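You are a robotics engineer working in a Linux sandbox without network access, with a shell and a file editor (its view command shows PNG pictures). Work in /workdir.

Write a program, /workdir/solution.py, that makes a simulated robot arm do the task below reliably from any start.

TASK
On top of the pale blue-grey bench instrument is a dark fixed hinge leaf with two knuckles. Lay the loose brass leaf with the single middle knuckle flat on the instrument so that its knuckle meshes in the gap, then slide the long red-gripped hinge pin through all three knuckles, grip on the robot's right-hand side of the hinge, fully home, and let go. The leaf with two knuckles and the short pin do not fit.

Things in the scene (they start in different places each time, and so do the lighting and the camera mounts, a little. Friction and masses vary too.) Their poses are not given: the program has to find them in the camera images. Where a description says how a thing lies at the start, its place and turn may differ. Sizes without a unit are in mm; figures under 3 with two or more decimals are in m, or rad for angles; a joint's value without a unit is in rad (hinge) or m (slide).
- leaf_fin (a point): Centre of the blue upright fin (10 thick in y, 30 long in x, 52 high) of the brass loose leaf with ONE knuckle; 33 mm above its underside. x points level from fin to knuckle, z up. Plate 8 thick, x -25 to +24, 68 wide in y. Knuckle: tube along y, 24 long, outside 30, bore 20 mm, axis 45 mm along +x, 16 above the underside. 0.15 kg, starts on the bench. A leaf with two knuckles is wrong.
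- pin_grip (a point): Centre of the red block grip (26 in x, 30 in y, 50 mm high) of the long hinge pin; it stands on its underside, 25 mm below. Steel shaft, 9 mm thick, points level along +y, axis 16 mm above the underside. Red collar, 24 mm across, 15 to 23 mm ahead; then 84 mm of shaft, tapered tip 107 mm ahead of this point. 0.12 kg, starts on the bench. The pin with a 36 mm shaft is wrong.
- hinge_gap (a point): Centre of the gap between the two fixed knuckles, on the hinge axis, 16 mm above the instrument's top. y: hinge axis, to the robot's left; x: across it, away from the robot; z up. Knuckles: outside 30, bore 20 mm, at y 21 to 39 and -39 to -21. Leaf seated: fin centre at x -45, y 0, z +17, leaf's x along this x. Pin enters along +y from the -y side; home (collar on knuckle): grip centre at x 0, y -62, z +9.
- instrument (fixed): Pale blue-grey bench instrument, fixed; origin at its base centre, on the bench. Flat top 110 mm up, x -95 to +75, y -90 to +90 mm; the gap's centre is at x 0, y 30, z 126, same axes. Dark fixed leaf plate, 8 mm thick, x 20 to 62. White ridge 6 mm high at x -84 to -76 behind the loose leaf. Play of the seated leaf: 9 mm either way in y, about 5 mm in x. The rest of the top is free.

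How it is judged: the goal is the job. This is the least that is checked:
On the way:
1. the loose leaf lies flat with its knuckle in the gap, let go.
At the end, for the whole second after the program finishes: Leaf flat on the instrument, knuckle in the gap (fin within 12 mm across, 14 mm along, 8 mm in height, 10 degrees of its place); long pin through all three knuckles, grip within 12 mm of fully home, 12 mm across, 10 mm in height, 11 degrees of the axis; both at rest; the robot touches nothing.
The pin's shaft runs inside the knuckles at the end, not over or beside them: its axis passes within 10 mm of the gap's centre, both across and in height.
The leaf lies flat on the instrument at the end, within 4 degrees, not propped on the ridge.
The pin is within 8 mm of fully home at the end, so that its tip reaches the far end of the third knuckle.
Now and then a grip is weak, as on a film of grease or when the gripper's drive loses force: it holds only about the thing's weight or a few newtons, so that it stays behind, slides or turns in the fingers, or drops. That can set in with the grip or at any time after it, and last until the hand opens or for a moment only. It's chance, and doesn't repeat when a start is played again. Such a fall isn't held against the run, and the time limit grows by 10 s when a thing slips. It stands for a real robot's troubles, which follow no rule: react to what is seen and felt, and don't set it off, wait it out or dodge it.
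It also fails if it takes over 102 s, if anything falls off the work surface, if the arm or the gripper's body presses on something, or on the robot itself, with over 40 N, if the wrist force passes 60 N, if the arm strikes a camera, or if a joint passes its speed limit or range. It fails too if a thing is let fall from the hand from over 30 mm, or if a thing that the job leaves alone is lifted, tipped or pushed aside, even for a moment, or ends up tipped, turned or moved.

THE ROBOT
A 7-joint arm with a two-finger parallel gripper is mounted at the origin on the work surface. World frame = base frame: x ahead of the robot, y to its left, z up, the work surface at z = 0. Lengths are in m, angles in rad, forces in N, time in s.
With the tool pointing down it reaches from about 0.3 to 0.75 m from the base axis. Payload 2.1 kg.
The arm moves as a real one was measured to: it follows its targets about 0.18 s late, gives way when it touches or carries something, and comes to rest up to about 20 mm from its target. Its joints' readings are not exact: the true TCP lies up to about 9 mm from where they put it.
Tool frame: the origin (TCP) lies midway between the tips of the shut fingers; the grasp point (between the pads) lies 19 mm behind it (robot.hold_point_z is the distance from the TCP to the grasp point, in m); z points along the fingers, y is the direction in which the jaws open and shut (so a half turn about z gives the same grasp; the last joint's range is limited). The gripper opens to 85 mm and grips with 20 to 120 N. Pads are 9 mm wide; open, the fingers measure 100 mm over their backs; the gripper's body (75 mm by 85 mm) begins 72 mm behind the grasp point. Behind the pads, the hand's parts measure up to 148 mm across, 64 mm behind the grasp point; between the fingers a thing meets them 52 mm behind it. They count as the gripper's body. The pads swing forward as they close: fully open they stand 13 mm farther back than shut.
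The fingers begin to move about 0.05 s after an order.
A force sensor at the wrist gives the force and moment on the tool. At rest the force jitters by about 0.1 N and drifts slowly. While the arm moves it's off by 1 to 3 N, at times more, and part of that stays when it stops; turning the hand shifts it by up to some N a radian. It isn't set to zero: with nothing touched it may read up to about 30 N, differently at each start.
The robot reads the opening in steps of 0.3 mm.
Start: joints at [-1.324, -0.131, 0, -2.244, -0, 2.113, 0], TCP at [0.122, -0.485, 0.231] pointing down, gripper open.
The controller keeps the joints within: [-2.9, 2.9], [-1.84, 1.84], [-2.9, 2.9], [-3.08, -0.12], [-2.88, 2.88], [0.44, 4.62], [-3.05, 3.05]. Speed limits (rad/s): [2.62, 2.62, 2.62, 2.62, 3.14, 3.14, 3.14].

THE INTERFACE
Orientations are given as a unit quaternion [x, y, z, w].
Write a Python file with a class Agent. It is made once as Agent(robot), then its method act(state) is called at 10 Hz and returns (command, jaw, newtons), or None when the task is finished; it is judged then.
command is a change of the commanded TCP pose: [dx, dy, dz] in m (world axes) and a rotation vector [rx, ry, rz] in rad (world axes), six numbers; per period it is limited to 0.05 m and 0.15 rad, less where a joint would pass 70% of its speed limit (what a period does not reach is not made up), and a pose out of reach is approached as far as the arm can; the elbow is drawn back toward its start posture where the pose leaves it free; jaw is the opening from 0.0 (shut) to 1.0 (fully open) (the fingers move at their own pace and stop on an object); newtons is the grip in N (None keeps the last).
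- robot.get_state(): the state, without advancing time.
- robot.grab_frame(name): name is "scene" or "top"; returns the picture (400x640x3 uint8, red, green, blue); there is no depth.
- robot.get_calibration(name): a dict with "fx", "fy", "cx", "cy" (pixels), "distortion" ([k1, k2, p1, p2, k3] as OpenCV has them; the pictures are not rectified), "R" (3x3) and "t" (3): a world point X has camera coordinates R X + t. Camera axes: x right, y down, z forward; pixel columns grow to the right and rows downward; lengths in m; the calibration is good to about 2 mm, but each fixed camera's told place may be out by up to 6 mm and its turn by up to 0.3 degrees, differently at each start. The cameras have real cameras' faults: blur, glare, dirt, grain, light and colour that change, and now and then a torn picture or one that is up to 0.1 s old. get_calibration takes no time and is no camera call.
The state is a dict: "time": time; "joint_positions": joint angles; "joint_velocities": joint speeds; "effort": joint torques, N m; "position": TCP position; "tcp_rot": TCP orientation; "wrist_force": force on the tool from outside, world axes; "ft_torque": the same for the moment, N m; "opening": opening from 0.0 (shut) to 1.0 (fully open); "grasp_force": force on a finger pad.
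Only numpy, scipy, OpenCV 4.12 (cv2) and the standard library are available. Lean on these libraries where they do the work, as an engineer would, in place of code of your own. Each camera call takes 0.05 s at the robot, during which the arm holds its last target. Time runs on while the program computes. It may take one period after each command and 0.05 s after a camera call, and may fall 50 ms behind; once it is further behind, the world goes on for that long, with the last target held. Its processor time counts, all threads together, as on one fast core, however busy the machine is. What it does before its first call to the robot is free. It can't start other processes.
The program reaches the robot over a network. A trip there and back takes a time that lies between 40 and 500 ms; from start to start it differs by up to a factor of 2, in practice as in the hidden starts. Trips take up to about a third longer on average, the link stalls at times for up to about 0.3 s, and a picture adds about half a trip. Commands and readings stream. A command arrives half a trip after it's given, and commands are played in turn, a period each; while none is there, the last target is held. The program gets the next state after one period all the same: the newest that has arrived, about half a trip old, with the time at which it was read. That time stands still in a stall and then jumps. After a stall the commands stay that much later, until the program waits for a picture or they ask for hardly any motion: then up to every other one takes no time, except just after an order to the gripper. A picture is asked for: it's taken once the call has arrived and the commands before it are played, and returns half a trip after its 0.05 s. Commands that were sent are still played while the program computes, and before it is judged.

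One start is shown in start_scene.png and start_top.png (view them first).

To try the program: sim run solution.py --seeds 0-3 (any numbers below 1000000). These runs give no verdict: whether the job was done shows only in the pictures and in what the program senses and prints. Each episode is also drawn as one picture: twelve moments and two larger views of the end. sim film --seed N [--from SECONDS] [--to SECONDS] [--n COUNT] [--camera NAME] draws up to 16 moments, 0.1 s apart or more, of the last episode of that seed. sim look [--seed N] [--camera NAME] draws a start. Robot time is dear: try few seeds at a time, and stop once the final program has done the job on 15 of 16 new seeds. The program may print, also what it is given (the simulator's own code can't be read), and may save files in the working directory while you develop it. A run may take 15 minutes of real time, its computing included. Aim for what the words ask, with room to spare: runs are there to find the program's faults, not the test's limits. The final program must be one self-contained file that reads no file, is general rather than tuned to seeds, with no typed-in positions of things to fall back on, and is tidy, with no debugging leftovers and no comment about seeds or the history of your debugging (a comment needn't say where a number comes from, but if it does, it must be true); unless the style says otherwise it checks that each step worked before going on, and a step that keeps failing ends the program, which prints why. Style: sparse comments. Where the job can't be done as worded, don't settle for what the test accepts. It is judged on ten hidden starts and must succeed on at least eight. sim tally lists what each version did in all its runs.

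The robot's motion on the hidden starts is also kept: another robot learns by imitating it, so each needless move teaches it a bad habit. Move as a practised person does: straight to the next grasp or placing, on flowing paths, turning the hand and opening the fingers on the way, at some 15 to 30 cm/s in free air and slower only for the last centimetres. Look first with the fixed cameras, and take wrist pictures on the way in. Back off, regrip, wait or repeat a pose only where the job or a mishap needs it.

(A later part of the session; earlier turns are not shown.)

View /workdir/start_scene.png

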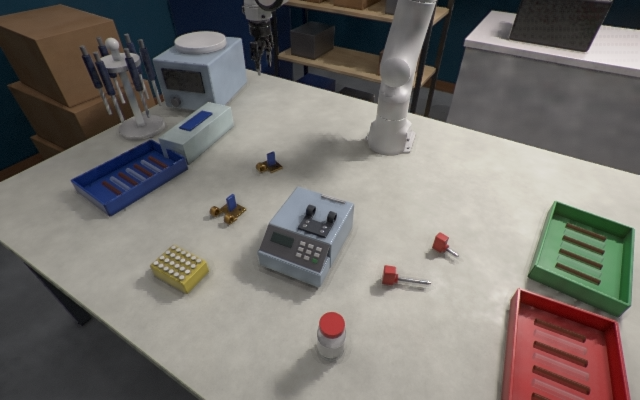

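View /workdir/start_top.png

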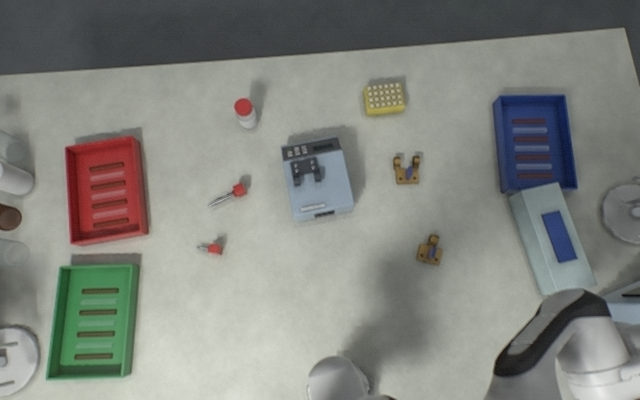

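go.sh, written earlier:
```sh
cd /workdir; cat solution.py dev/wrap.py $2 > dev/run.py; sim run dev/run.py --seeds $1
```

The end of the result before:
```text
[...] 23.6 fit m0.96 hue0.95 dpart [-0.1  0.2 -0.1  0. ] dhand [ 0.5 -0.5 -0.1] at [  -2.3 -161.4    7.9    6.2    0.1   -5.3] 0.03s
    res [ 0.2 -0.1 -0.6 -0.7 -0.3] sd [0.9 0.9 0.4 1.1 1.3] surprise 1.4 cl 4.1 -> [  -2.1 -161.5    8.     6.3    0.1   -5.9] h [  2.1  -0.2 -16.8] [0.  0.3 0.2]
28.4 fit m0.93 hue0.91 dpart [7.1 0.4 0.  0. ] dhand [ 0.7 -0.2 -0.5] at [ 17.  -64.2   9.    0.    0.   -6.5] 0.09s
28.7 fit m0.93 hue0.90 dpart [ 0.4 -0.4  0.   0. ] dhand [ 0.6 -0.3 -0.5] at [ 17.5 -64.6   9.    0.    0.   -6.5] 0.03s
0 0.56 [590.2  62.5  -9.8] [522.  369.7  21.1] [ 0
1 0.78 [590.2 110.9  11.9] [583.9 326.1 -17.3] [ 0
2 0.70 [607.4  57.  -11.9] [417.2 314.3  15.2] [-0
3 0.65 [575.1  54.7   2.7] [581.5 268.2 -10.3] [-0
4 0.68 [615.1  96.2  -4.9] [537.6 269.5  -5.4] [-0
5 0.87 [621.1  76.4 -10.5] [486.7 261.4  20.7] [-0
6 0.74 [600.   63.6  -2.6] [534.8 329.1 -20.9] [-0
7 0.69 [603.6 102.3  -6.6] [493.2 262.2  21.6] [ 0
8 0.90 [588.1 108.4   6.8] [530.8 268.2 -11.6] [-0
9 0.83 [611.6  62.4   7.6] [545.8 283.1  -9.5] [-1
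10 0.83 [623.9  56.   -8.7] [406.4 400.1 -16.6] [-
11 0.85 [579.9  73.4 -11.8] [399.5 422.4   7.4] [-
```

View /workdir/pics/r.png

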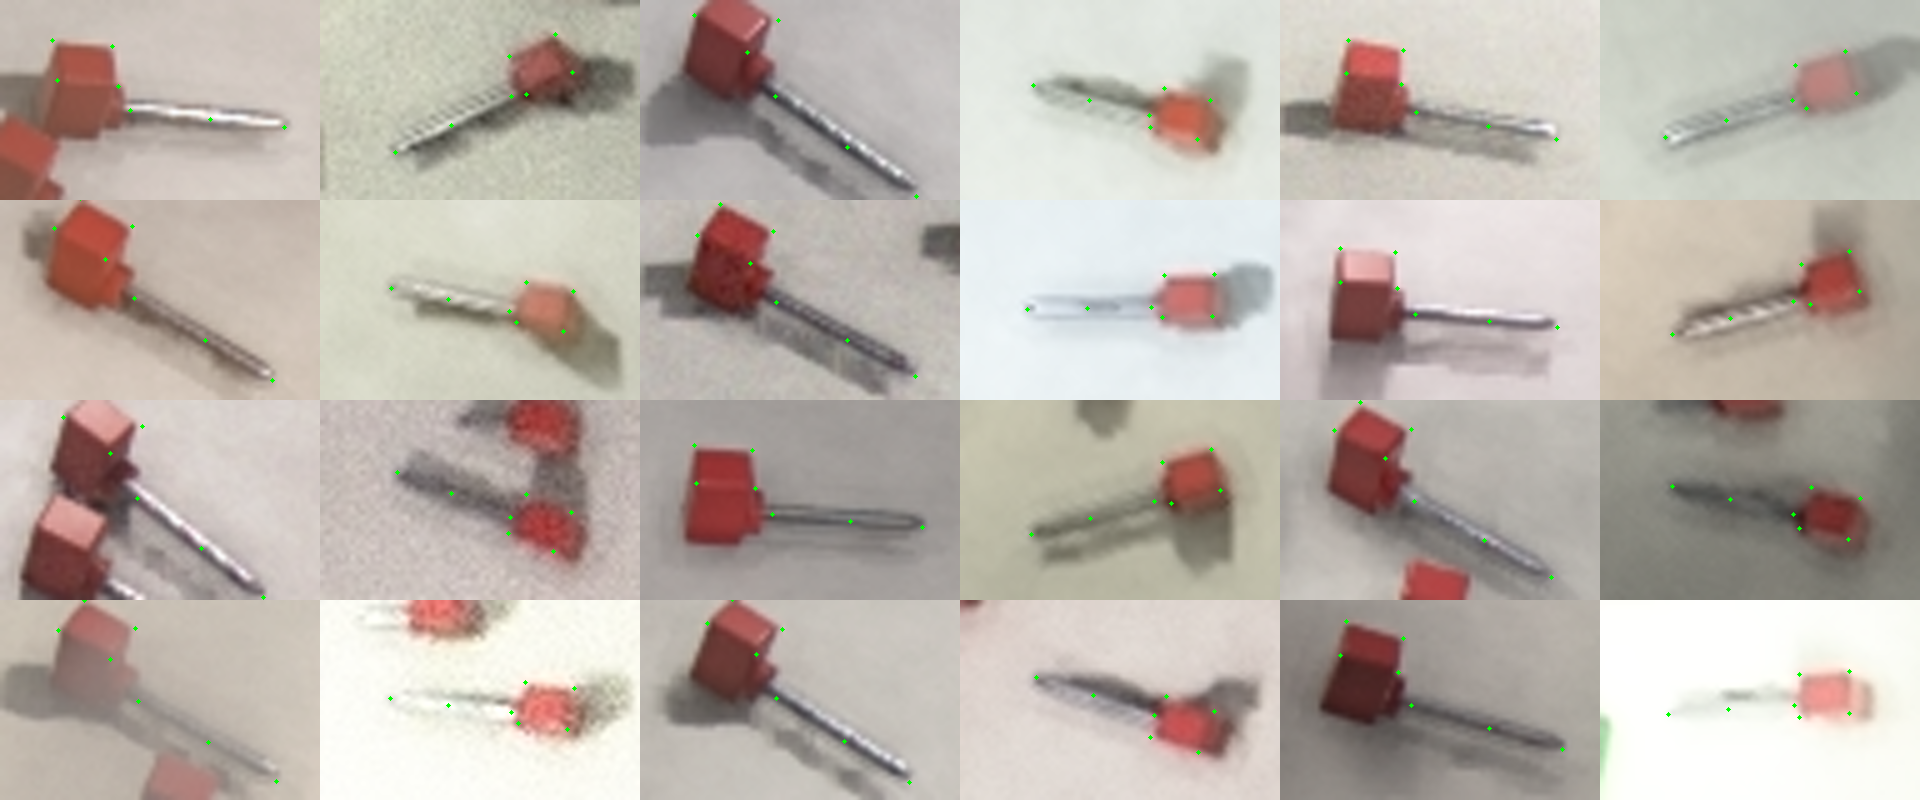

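```bash
cd /workdir; sed -i 's/\[0.007\] \* len(axes)/[0.012] * len(axes)/; s/turn_limit=0.05,/turn_limit=0.065,/' solution.py; bash dev/go.sh 2-5 | cut -c1-200
```

```text
seed 2: ran (25.07 s, 0.67 s of it while the program computed)
  peaks (forces smoothed over 0.04 s; joint_speed as a share of its limit): {'wrist_N': 6.16, 'joint_speed': 0.27}
  printed:
    5.2 fit m0.96 hue0.96 dpart [ 0.8  1.7 -2.   1.1] dhand [-4.6  5.  -0.5] at [  57.6 -242.5  -95.3   -0.2    0.1  -12.6] 0.09s
        res [ 1.5 -2.3  1.1  6.6  1.6] sd [1.  0.9 1.9 1.2 1.5] surprise 1.6 cl 0.0 -> [  57.8 -242.1  -94.8   -0.2    0.1  -12.5] h [  2.6   0.  -12.5] [-0.  0.  1.]
    8.1 fit m0.95 hue0.97 dpart [ 0.9 -1.9  0.1  2.6] dhand [ 1.1 -2.2  0. ] at [-45.   -2.8  54.3  -0.1  -2.4   0.8] 0.07s
        res [-2.1 -0.2  2.5 -0.6 -2.5 -0.4] sd [0.8 0.8 1.6 1.8 1.1 1.2] surprise 2.1 cl 0.0 -> [-45.3  -2.8  54.1  -0.2  -0.2  -0.1] h [  2.8  -0.1 -13.3] [-0.   0.3  1.2]
    9.7 touch -0.6 [-42.9   1.   16.4   0.1  -0.3   0. ] h [  2.8  -0.1 -13.3] [-0.   0.3  1.2] e [-3.9  2.8 -0.4]
    10.4 fit m0.94 hue0.88 dpart [ 1.7 -1.1  0.   0.4] dhand [ 0.1 -0.8  0.3] at [-40.8   0.5  17.    0.    0.    0.5] 0.06s
    14.6 fit m0.90 hue0.88 dpart [-0.7 -0.6  0.6  0. ] dhand [-0.5 -2.8  0.5] at [-118.3  291.3 -100.9   -0.     0.1   30.9] 0.06s
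        res [-0.5  0.9  0.  -2.8  0.8] sd [1.1 1.  0.7 1.1 1.3] surprise 1.6 cl 12.7 -> [-119.1  291.1 -101.8   -0.     0.1   30.9] h [  1.5   0.  -14.1] [0. 0. 0.]
    18.5 fit m0.95 hue0.96 dpart [-1.   1.2  0.   0. ] dhand [ 0.3  0.4 -0.6] at [   1.2 -155.1   12.    -1.5    0.1   -1.7] 0.06s
        res [ 1.5  0.4  1.7  0.3 -0.8] sd [1.  1.  0.7 1.2 1.4] surprise 2.0 cl 4.8 -> [   1.6 -155.3   11.9   -1.6    0.1   -1.2] h [  2.1  -0.1 -15.1] [ 0.  -0.   1.1]
    21.3 short 2.1 [  2.1 -64.1  10.   -0.4  -0.   -0.1] h [  2.1  -0.1 -15.1] [ 0.  -0.   1.1] e [-4.5  2.6 -1. ]
    23.3 fit m0.93 hue0.89 dpart [-1.1  0.1  0.   0.9] dhand [ 0.9 -0.4 -0.6] at [-41.8   0.3  17.    0.    0.   -0.5] 0.11s
    23.7 fit m0.93 hue0.92 dpart [1.2 1.4 0.  0. ] dhand [ 0.9 -0.4 -0.7] at [  3.  -62.5   9.    0.    0.   -0.1] 0.06s
    Done: the leaf is seated and the pin is home.
    log 56685
seed 3: ran (24.42 s, 0.75 s of it while the program computed)
  peaks (forces smoothed over 0.04 s; joint_speed as a share of its limit): {'wrist_N': 7.08, 'joint_speed': 0.26}
  printed:
    5.2 fit m0.97 hue0.98 dpart [-0.3  0.3 -0.   1.4] dhand [-1.3  0.4  0.7] at [  -5.3 -300.8  -93.1   -0.1    0.   -17.4] 0.06s
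        res [ 0.4  0.1 -1.4  0.9  1.2] sd [0.9 0.8 1.6 1.2 1.4] surprise 0.5 cl 0.0 -> [  -5.6 -301.1  -93.5   -0.1    0.   -17.5] h [ -2.   -0.  -12.2] [-0.   0.  -1.3]
    8.3 fit m0.96 hue0.97 dpart [-0.1 -1.1  0.7  2.4] dhand [-0.8 -0.5  1.1] at [-46.6  -1.7  55.3  -0.1  -2.3   0.4] 0.06s
        res [-1.1  0.8  2.4 -0.2 -0.3  1.4] sd [0.8 0.8 1.4 1.4 1.1 1.1] surprise 2.0 cl 0.0 -> [-47.   -1.6  54.7  -0.1  -0.2  -0.1] h [ -1.7   0.1 -12.1] [ 0.   0.3 -1.1]
    10.0 touch -0.3 [-42.8   0.9  16.7   0.1  -0.3  -0.1] h [ -1.7   0.1 -12.1] [ 0.   0.3 -1.1] e [-2.  -0.4  1. ]
    10.7 fit m0.96 hue0.90 dpart [-0.5 -0.6  0.   0.4] dhand [-0.6  0.1  0.5] at [-43.1   0.5  17.    0.    0.    0.3] 0.05s
    14.4 fit m0.92 hue0.94 dpart [-2.  -1.3  1.8  0. ] dhand [ 0.6 -5.2  0.3] at [ 16.1 211.3 -99.5  -0.   -0.  -13.8] 0.06s
        res [-1.1  2.7  1.4 -5.2 -0. ] sd [1.  1.1 0.7 1.3 1.8] surprise 2.9 cl 3.8 -> [ 18.1 211.6 -97.1  -0.   -0.  -14.7] h [  1.1  -0.  -18.8] [ 0.  -0.   1.7]
    17.8 fit m0.95 hue0.97 dpart [-1.3  1.2  0.3  0. ] dhand [-0.5  0.7 -0.1] at [  -0.4 -155.    11.3   -1.7    0.2    0.1] 0.07s
        res [1.6 0.8 0.4 0.8 0.1] sd [0.8 0.8 0.7 1.2 1.6] surprise 1.2 cl 3.2 -> [  -0.3 -155.3   11.1   -1.8    0.2   -0.2] h [  1.6  -0.3 -16.7] [ 0. -0.  2.]
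    20.7 short 3.1 [  0.7 -65.1  10.4  -0.5   0.   -0.3] h [  1.6  -0.3 -16.7] [ 0. -0.  2.] e [-4.5 -2.  -1.2]
    22.7 fit m0.94 hue0.86 dpart [0.5 0.2 0.  0.3] dhand [ 0.1  0.4 -0.3] at [-42.6   0.7  17.    0.    0.   -0. ] 0.05s
    23.0 fit m0.95 hue0.97 dpart [-0.6  2.6  0.   0. ] dhand [ 0.1  0.5 -0.4] at [  0.2 -62.5   9.    0.    0.   -0.3] 0.08s
    Done: the leaf is seated and the pin is home.
    log 17681
seed 4: ran (27.71 s, 0.84 s of it while the program computed)
  peaks (forces smoothed over 0.04 s; joint_speed as a share of its limit): {'wrist_N': 8.02, 'joint_speed': 0.3}
  printed:
    5.5 fit m0.95 hue0.92 dpart [-1.2  3.  -2.1  2.4] dhand [-6.7  4.2  1. ] at [  28.  -437.   -95.8   -0.2    0.    -2.3] 0.08s
        res [ 3.5 -1.7 -2.4  7.1  3.7] sd [1.  0.9 2.5 1.2 1.6] surprise 2.0 cl 0.0 -> [  27.2 -438.6  -97.2   -0.2    0.    -2.7] h [ 1.3 -0.  -9. ] [-0.  -0.  -2.1]
    The grip on the leaf is weak: gripping again.
    6.8 fit m0.95 hue0.91 dpart [ 0.5 -0.3 -0.1  0.7] dhand [-0.9  0.1  0.6] at [  29.8 -434.6  -93.8   -0.2    0.1   -1.7] 0.05s
        res [-0.5 -0.3 -0.7  0.5  0.9] sd [1.  1.  2.6 1.3 1.7] surprise 0.5 cl 0.0 -> [  29.9 -434.5  -93.7   -0.2    0.1   -1.8] h [ 2.   0.  -9.6] [-0.  -0.  -0.6]
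    10.3 fit m0.96 hue0.87 dpart [ 0.3 -2.6  1.1  2.4] dhand [ 1.1 -1.7 -0.2] at [-44.5  -2.9  55.4  -0.1  -1.9  -1.1] 0.11s
        res [-2.7  1.   1.9  1.4 -2.  -0.6] sd [0.8 0.8 2.  1.9 1.1 1.1] surprise 2.2 cl 0.0 -> [-44.8  -3.   54.5   0.   -0.2  -1.5] h [  2.3   0.1 -11.1] [-0.   0.2  1.1]
    12.0 touch -0.8 [-42.6   0.7  16.2  -0.1  -0.3  -0.1] h [  2.3   0.1 -11.1] [-0.   0.2  1.1] e [-6.1  3.4  1.7]
    12.7 fit m0.92 hue0.83 dpart [-0.9 -1.2  0.   1.2] dhand [-0.2 -0.8  0.6] at [-42.9  -0.4  17.    0.    0.   -1.3] 0.06s
    17.1 fit m0.91 hue0.90 dpart [ 1.2  0.1 -1.1  0. ] dhand [-0.9 -4.4  1.6] at [-163.4  158.7 -102.    -0.1   -0.1   30.2] 0.03s
        res [-0.  -1.6  0.2 -4.3  2. ] sd [1.1 0.9 0.7 1.1 1.3] surprise 2.8 cl 5.7 -> [-166.3  157.5 -105.3   -0.1   -0.1   30.8] h [ 3.2  0.  -7.7] [ 0.  -0.   0.2]
    20.6 fit m0.96 hue0.97 dpart [-2.4 -0.5  2.5  0. ] dhand [ 0.2  1.1 -1. ] at [  -0.6 -157.1   13.3   -1.6    0.    -2.4] 0.09s
        res [ 0.3  3.5  2.8  1.  -1.1] sd [1.  1.  0.7 1.1 1.2] surprise 3.8 cl 6.3 -> [   0.1 -157.    11.5   -1.5    0.    -1.9] h [  1.9   0.1 -12. ] [0.  0.1 2.2]
    23.8 short 0.1 [  1.  -62.1  10.3  -1.1   0.2  -0.1] h [  1.9   0.1 -12. ] [0.  0.1 2.2] e [-6.1  2.9  2.5]
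    25.8 fit m0.90 hue0.83 dpart [-0.8  0.6  0.   1.5] dhand [ 1.4  0.2 -1.6] at [-43.7   0.1  17.    0.    0.    0.2] 0.19s
    26.3 fit m0.93 hue0.86 dpart [-0.3  1.2  0.   0. ] dhand [ 1.5  0.3 -1.6] at [  0.5 -61.    9.    0.    0.   -0.1] 0.06s
    Done: the leaf is seated and the pin is home.
    log 22924
seed 5: ran (24.15 s, 0.81 s of it while the program computed)
  peaks (forces smoothed over 0.04 s; joint_speed as a share of its limit): {'wrist_N': 6.64, 'joint_speed': 0.29}
  printed:
    4.3 fit m0.94 hue0.96 dpart [ 0.3  1.  -1.3  1.6] dhand [-3.7  2.3  1.9] at [-243.7 -451.7  -94.5   -0.1    0.1  -18.7] 0.09s
        res [ 0.9 -1.4  1.6  3.5  3.2] sd [1.1 1.1 2.8 1.2 1.6] surprise 1.2 cl 0.0 -> [-244.3 -452.3  -95.1   -0.1    0.1  -18.4] h [ 1.3 -0.  -6.9] [-0.   0.   1.3]
    8.2 fit m0.93 hue0.95 dpart [ 0.7 -1.3 -0.1  2. ] dhand [ 1.  -1.4 -0.3] at [-41.3  -1.6  54.1  -0.1  -1.2   1.8] 0.12s
        res [-1.4 -0.4  1.1 -1.6 -1.6 -0.7] sd [0.9 0.9 1.9 1.8 1.1 1.2] surprise 0.9 cl 0.0 -> [-41.3  -1.6  54.   -0.1  -0.2   1.1] h [ 1.6 -0.1 -8. ] [0.  0.1 0.1]
    9.9 touch 0.6 [-43.2   0.3  17.6  -0.1  -0.2  -0. ] h [ 1.6 -0.1 -8. ] [0.  0.1 0.1] e [-2.   1.2  1.6]
    10.6 fit m0.95 hue0.90 dpart [-0.2 -0.6  0.   0.1] dhand [ 0.3 -0.3 -0.2] at [-43.7  -0.5  17.    0.    0.   -0.1] 0.04s
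    14.3 fit m0.90 hue0.89 dpart [-1.2 -1.1  1.2  0. ] dhand [-1.3 -3.4  1.5] at [ -91.1  165.2 -100.2    0.    -0.1   -2.1] 0.05s
        res [-1.1  1.8  1.2 -3.3  2.1] sd [0.9 1.1 0.7 1.1 1.4] surprise 2.2 cl 3.2 -> [ -91.3  165.2 -100.5   -0.    -0.1   -2. ] h [  1.   -0.  -12.5] [ 0.  -0.   1.6]
    17.8 fit m0.95 hue0.92 dpart [-1.5  2.3 -0.3  0. ] dhand [ 0.7  0.9 -1.2] at [  -0.  -154.2   11.2   -1.8    0.1    0.5] 0.04s
        res [ 2.7  0.3  0.1  0.7 -1.5] sd [0.9 0.9 0.7 1.1 1.2] surprise 2.1 cl 4.7 -> [   0.6 -154.8   11.4   -1.8    0.1    0. ] h [  2.3  -0.2 -13.4] [ 0.  -0.   1.6]
    20.4 short 2.7 [ -0.  -64.7  10.3  -0.4  -0.   -0. ] h [  2.3  -0.2 -13.4] [ 0.  -0.   1.6] e [-4.5  0.2 -0.7]
    22.4 fit m0.94 hue0.86 dpart [-1.1 -0.2  0.   0.9] dhand [ 0.9 -0.  -0.8] at [-44.8  -0.8  17.    0.    0.   -1. ] 0.12s
    22.7 fit m0.93 hue0.89 dpart [0.6 2.8 0.  0. ] dhand [ 0.8 -0.  -0.8] at [  0.3 -61.9   9.    0.    0.   -0. ] 0.07s
    Done: the leaf is seated and the pin is home.
    log 58974
seed 2 drawn, picture: /workdir/pics/film_19_2.png
seed 3 drawn, picture: /workdir/pics/film_19_3.png
seed 4 drawn, picture: /workdir/pics/film_19_4.png
seed 5 drawn, picture: /workdir/pics/film_19_5.png
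4 run
```

```bash
cd /workdir/dev; python3 show.py 22924
```

View /workdir/pics/film_19_4.png

View /workdir/pics/r.png

View /workdir/pics/r2.png

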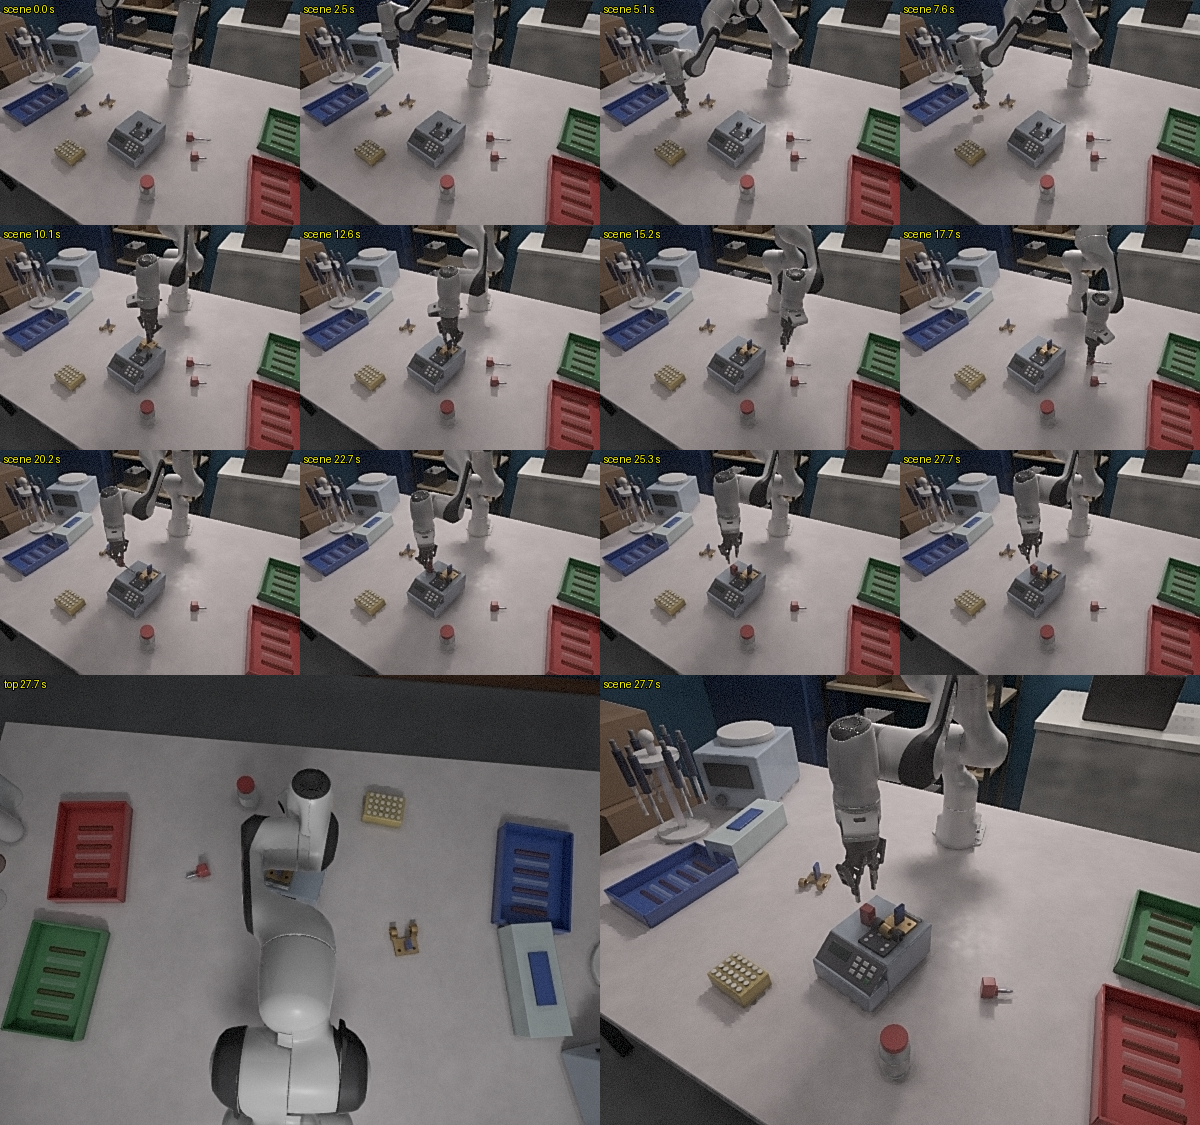

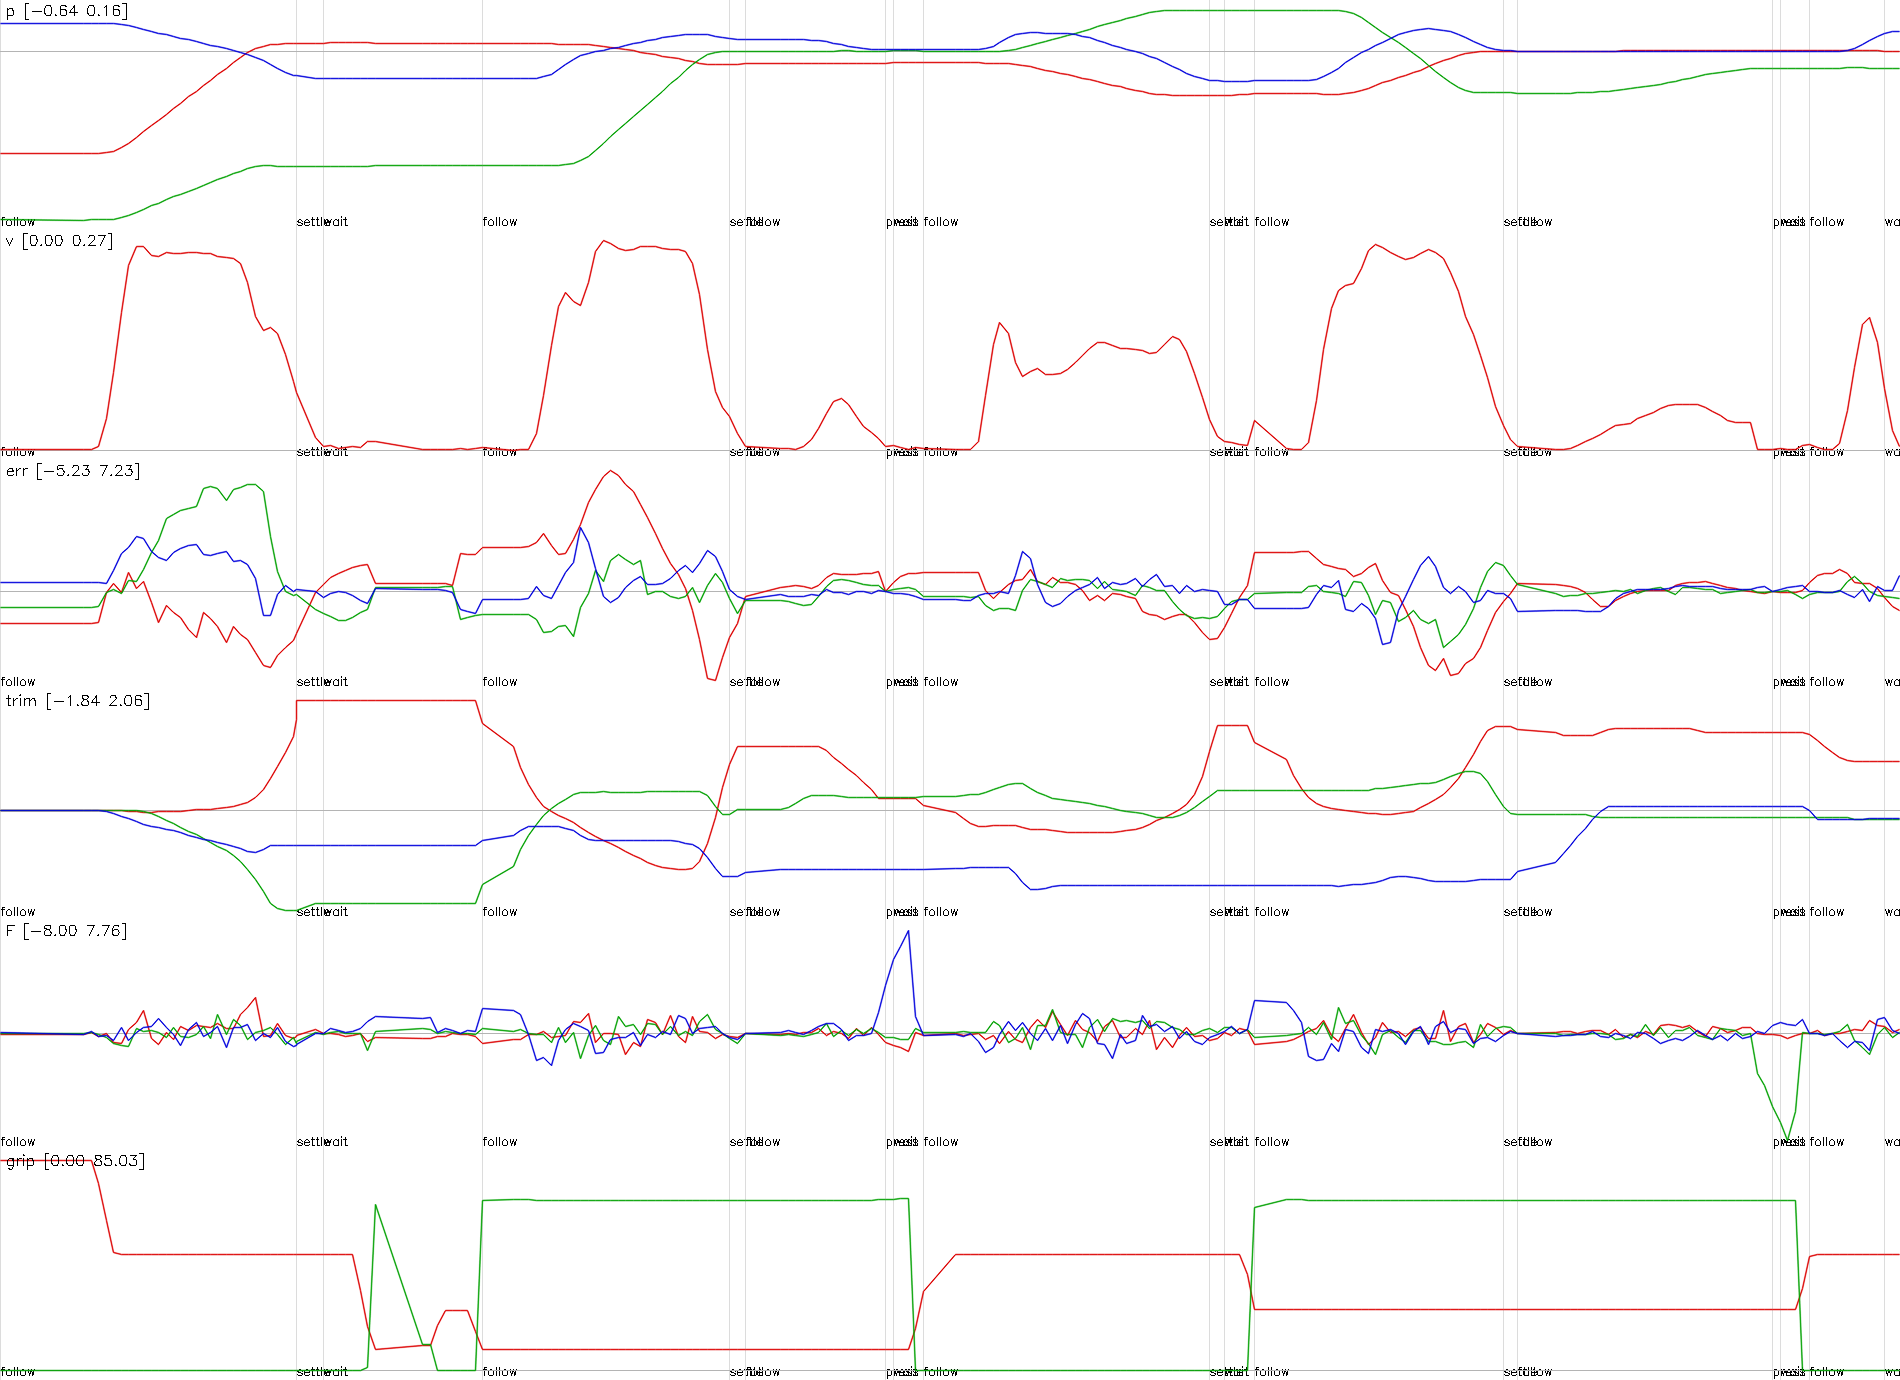

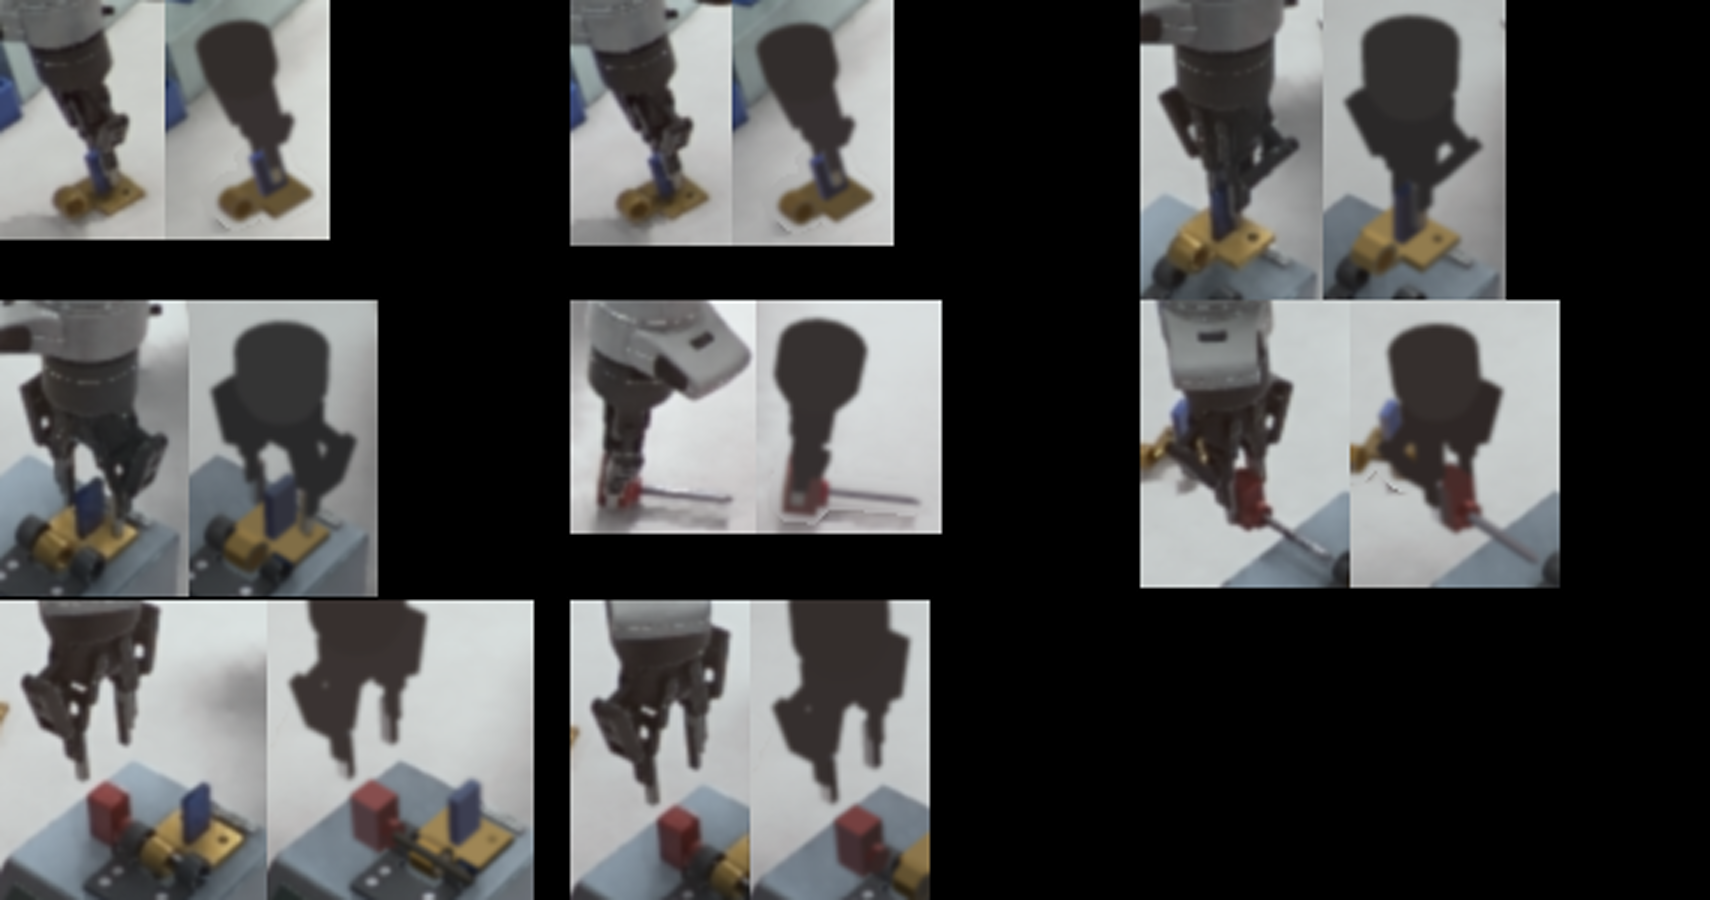

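```bash
cd /workdir/dev; python3 - <<'E'
from ed import *
rep("TURN_SPEED = 1.1","TURN_SPEED = 1.3")
rep("1e-4, 0.008, 0.1]","1e-4, 0.014, 0.1]")
rep("""        if not self.find_again(part, ['scene']):
            raise Failure(f'cannot find the {part.name} again')
""","""        yield from self.stand_aside()
        self.look('scene'), self.look('top')
        raise Failure('test')

    def stand_aside(self):
        x, y, z = self.aim[:3, 3]
        goal = pose([0.34, y - np.copysign(0.25, y), max(z, 0.26)], self.aim[:3, :3])
        yield from self.travel(goal, 0, 0, 10 * MM)
""")
open('/workdir/dev/droptest.py','w').write(s+open('wrap.py').read()+'''
_W=Agent
class Agent(_W):
    def __init__(s,r):
        super().__init__(r);k=int(abs(s.cal['top']['t'][0])*1e6);g=np.random.default_rng(k);s.who=WHO;s.at=g.integers(*WHEN);s.n=0
    def tamper(s,c):
        if s.loaded and s.held.name==s.who: s.n+=1
        if s.n and s.at<=s.n<s.at+3:
            if s.n==s.at: print('inject',s.n,_fmt(s.at_hinge(s.carried())))
            return c[0],(s.held.width+.0008)/STROKE,20
        return c
''')
E
sed -i 's/TURN_SPEED = 1.1/TURN_SPEED = 1.3/; s/1e-4, 0.008, 0.1\]/1e-4, 0.014, 0.1]/' ../solution.py
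cd ..; (cat dev/droptest.py; echo "WHO,WHEN='leaf',(6,17)") > dev/run.py; sim run dev/run.py --seeds 6-9 | grep -v -E ' fit | res |peaks'
(cat dev/droptest.py; echo "WHO,WHEN='pin',(6,22)") > dev/run.py; sim run dev/run.py --seeds 10-15 | grep -v -E ' fit | res |peaks'
```

```text
seed 6: ran (9.1 s, 0.81 s of it while the program computed)
  printed:
    inject 14 [-101.6 -152.9   48.    -0.3   -0.3   -3. ]
    Mishap with the leaf: it slipped out of the fingers.
    Stopped: cannot find the leaf again
    log 5961
seed 7: ran (30.16 s, 1.14 s of it while the program computed)
  printed:
    inject 9 [ -29.  -419.9  -38.6   -0.     0.1   22.8]
    Mishap with the leaf: it slipped out of the fingers.
    15.3 touch -0.1 [-43.8   0.3  16.9  -0.1  -0.1  -0.1] h [ -4.8  -0.1 -13. ] [ 0.   0.1 -0. ] e [-8.4  1.6  0.1]
    26.4 short 1.5 [  0.5 -63.5  10.   -0.4   0.   -0. ] h [  1.9  -0.3 -13.3] [ 0.  -0.   1.7] e [-9.1  0.8 -1.3]
    Done: the leaf is seated and the pin is home.
    log 28043
seed 8: ran (9.98 s, 0.97 s of it while the program computed)
  printed:
    inject 15 [-142.8 -222.8   26.6   -0.1   -0.1   -5.9]
    Mishap with the leaf: it slipped out of the fingers.
    Stopped: cannot find the leaf again
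    log 18618
seed 9: ran (9.52 s, 0.83 s of it while the program computed)
  printed:
    inject 16 [-222.9 -269.5   21.1   -0.1    0.     9.9]
    Mishap with the leaf: it slipped out of the fingers.
    Stopped: cannot find the leaf again
    log 33687
seed 6 drawn, picture: /workdir/pics/film_23_6.png
seed 7 drawn, picture: /workdir/pics/film_23_7.png
seed 8 drawn, picture: /workdir/pics/film_23_8.png
seed 9 drawn, picture: /workdir/pics/film_23_9.png
4 run
seed 10: ran (20.57 s, 1.06 s of it while the program computed)
  printed:
    10.4 touch -0.3 [-43.3   0.2  16.7  -0.1  -0.2  -0.2] h [ -0.9  -0.3 -11.3] [-0.  -0.   1.1] e [-5.1  4.3  0.5]
    The grip on the pin is weak: gripping again.
    inject 11 [-255.4  293.8  -16.8   -0.2   -0.3   -9. ]
    Mishap with the pin: it slipped out of the fingers.
    Stopped: cannot find the pin again
    log 13865
seed 11: ran (38.51 s, 2.06 s of it while the program computed)
  printed:
    10.4 touch 0.6 [-44.1   1.   17.6   0.1   0.1  -0.3] h [  1.4   0.1 -10.1] [-0.   0.2 -0.9] e [-7.5 -0.2  0.7]
    inject 6 [-247.9  305.3  -97.     0.    -0.1   18.6]
    Mishap with the pin: it slipped out of the fingers.
    Mishap with the pin: the hand bumped into something.
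    Mishap with the pin: the hand bumped into something.
    Mishap with the pin: the fingers did not close on it.
    Mishap with the pin: the hand bumped into something.
    Mishap with the pin: the hand bumped into something.
    Stopped: the pin keeps going wrong
    log 5605
seed 12: ran (18.28 s, 0.79 s of it while the program computed)
  printed:
    9.7 touch -0.1 [-43.5   1.3  16.9   0.2  -0.1  -0.3] h [  1.3  -0.  -10.9] [0.  0.2 2. ] e [-3.3  3.3  0.7]
    inject 12 [-213.3   93.     2.5   -0.4   -0.3    2.1]
    Mishap with the pin: it slipped out of the fingers.
    Stopped: cannot find the pin again
    log 46810
seed 13: ran (33.27 s, 1.35 s of it while the program computed)
  printed:
    The grip on the leaf is weak: gripping again.
    11.4 touch -0.8 [-43.2   0.1  16.2  -0.2  -0.2  -0. ] h [  2.9   0.1 -11.1] [-0.  -0.1 -1.8] e [-4.4  2.4  1.9]
    inject 10 [-178.7  227.1  -29.7   -0.1   -0.1    5.1]
    Mishap with the pin: it slipped out of the fingers.
    Mishap with the pin: the hand bumped into something.
    Mishap with the pin: the hand bumped into something.
    Mishap with the pin: the hand bumped into something.
    Mishap with the pin: the hand bumped into something.
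    Stopped: cannot find the pin again
    log 21212
seed 14: ran (46.97 s, 2.45 s of it while the program computed)
  printed:
    9.7 touch 6.2 [-43.1  -0.5  23.3  -0.2  -0.3  -0. ] h [ 1.1 -0.5 -6.2] [ 0.  -0.4  0.7] e [-4.5  7.6  3. ]
    The leaf caught on the way down: lifting it again.
    13.0 touch 6.1 [-42.6  -0.3  23.1   0.   -0.1   0.2] h [ 0.8 -0.7 -5.4] [-0.  -0.8  0.3] e [-3.8  7.5  3.5]
    The leaf caught on the way down: lifting it again.
    16.4 touch 5.5 [-43.5  -0.1  22.5  -0.   -0.1   0.1] h [ 0.5 -0.8 -4.6] [-0.  -1.2  0.2] e [-3.1  7.6  4. ]
    The grip on the pin is weak: gripping again.
    inject 17 [-42.5  86.   66.   -0.9  -0.  -14.9]
    Mishap with the pin: it slipped out of the fingers.
    Mishap with the pin: the hand bumped into something.
    Mishap with the pin: the hand bumped into something.
    Mishap with the pin: the hand bumped into something.
    Mishap with the pin: the hand bumped into something.
    Mishap with the pin: the fingers did not close on it.
    Stopped: the pin keeps going wrong
    log 4740
seed 15: ran (19.4 s, 0.97 s of it while the program computed)
  printed:
    10.0 touch -0.1 [-43.    0.6  16.9  -0.   -0.2  -0.2] h [ 2.8 -0.3 -8.8] [0.  0.2 3.8] e [-5.2  3.3  0.1]
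    inject 20 [-147.7  -29.9   58.8   -0.4   -0.1    2.6]
    Mishap with the pin: it slipped out of the fingers.
    Stopped: cannot find the pin again
    log 9667
seed 10 drawn, picture: /workdir/pics/film_29_10.png
seed 11 drawn, picture: /workdir/pics/film_29_11.png
seed 12 drawn, picture: /workdir/pics/film_29_12.png
seed 13 drawn, picture: /workdir/pics/film_29_13.png
seed 14 drawn, picture: /workdir/pics/film_29_14.png
seed 15 drawn, picture: /workdir/pics/film_29_15.png
6 run
```

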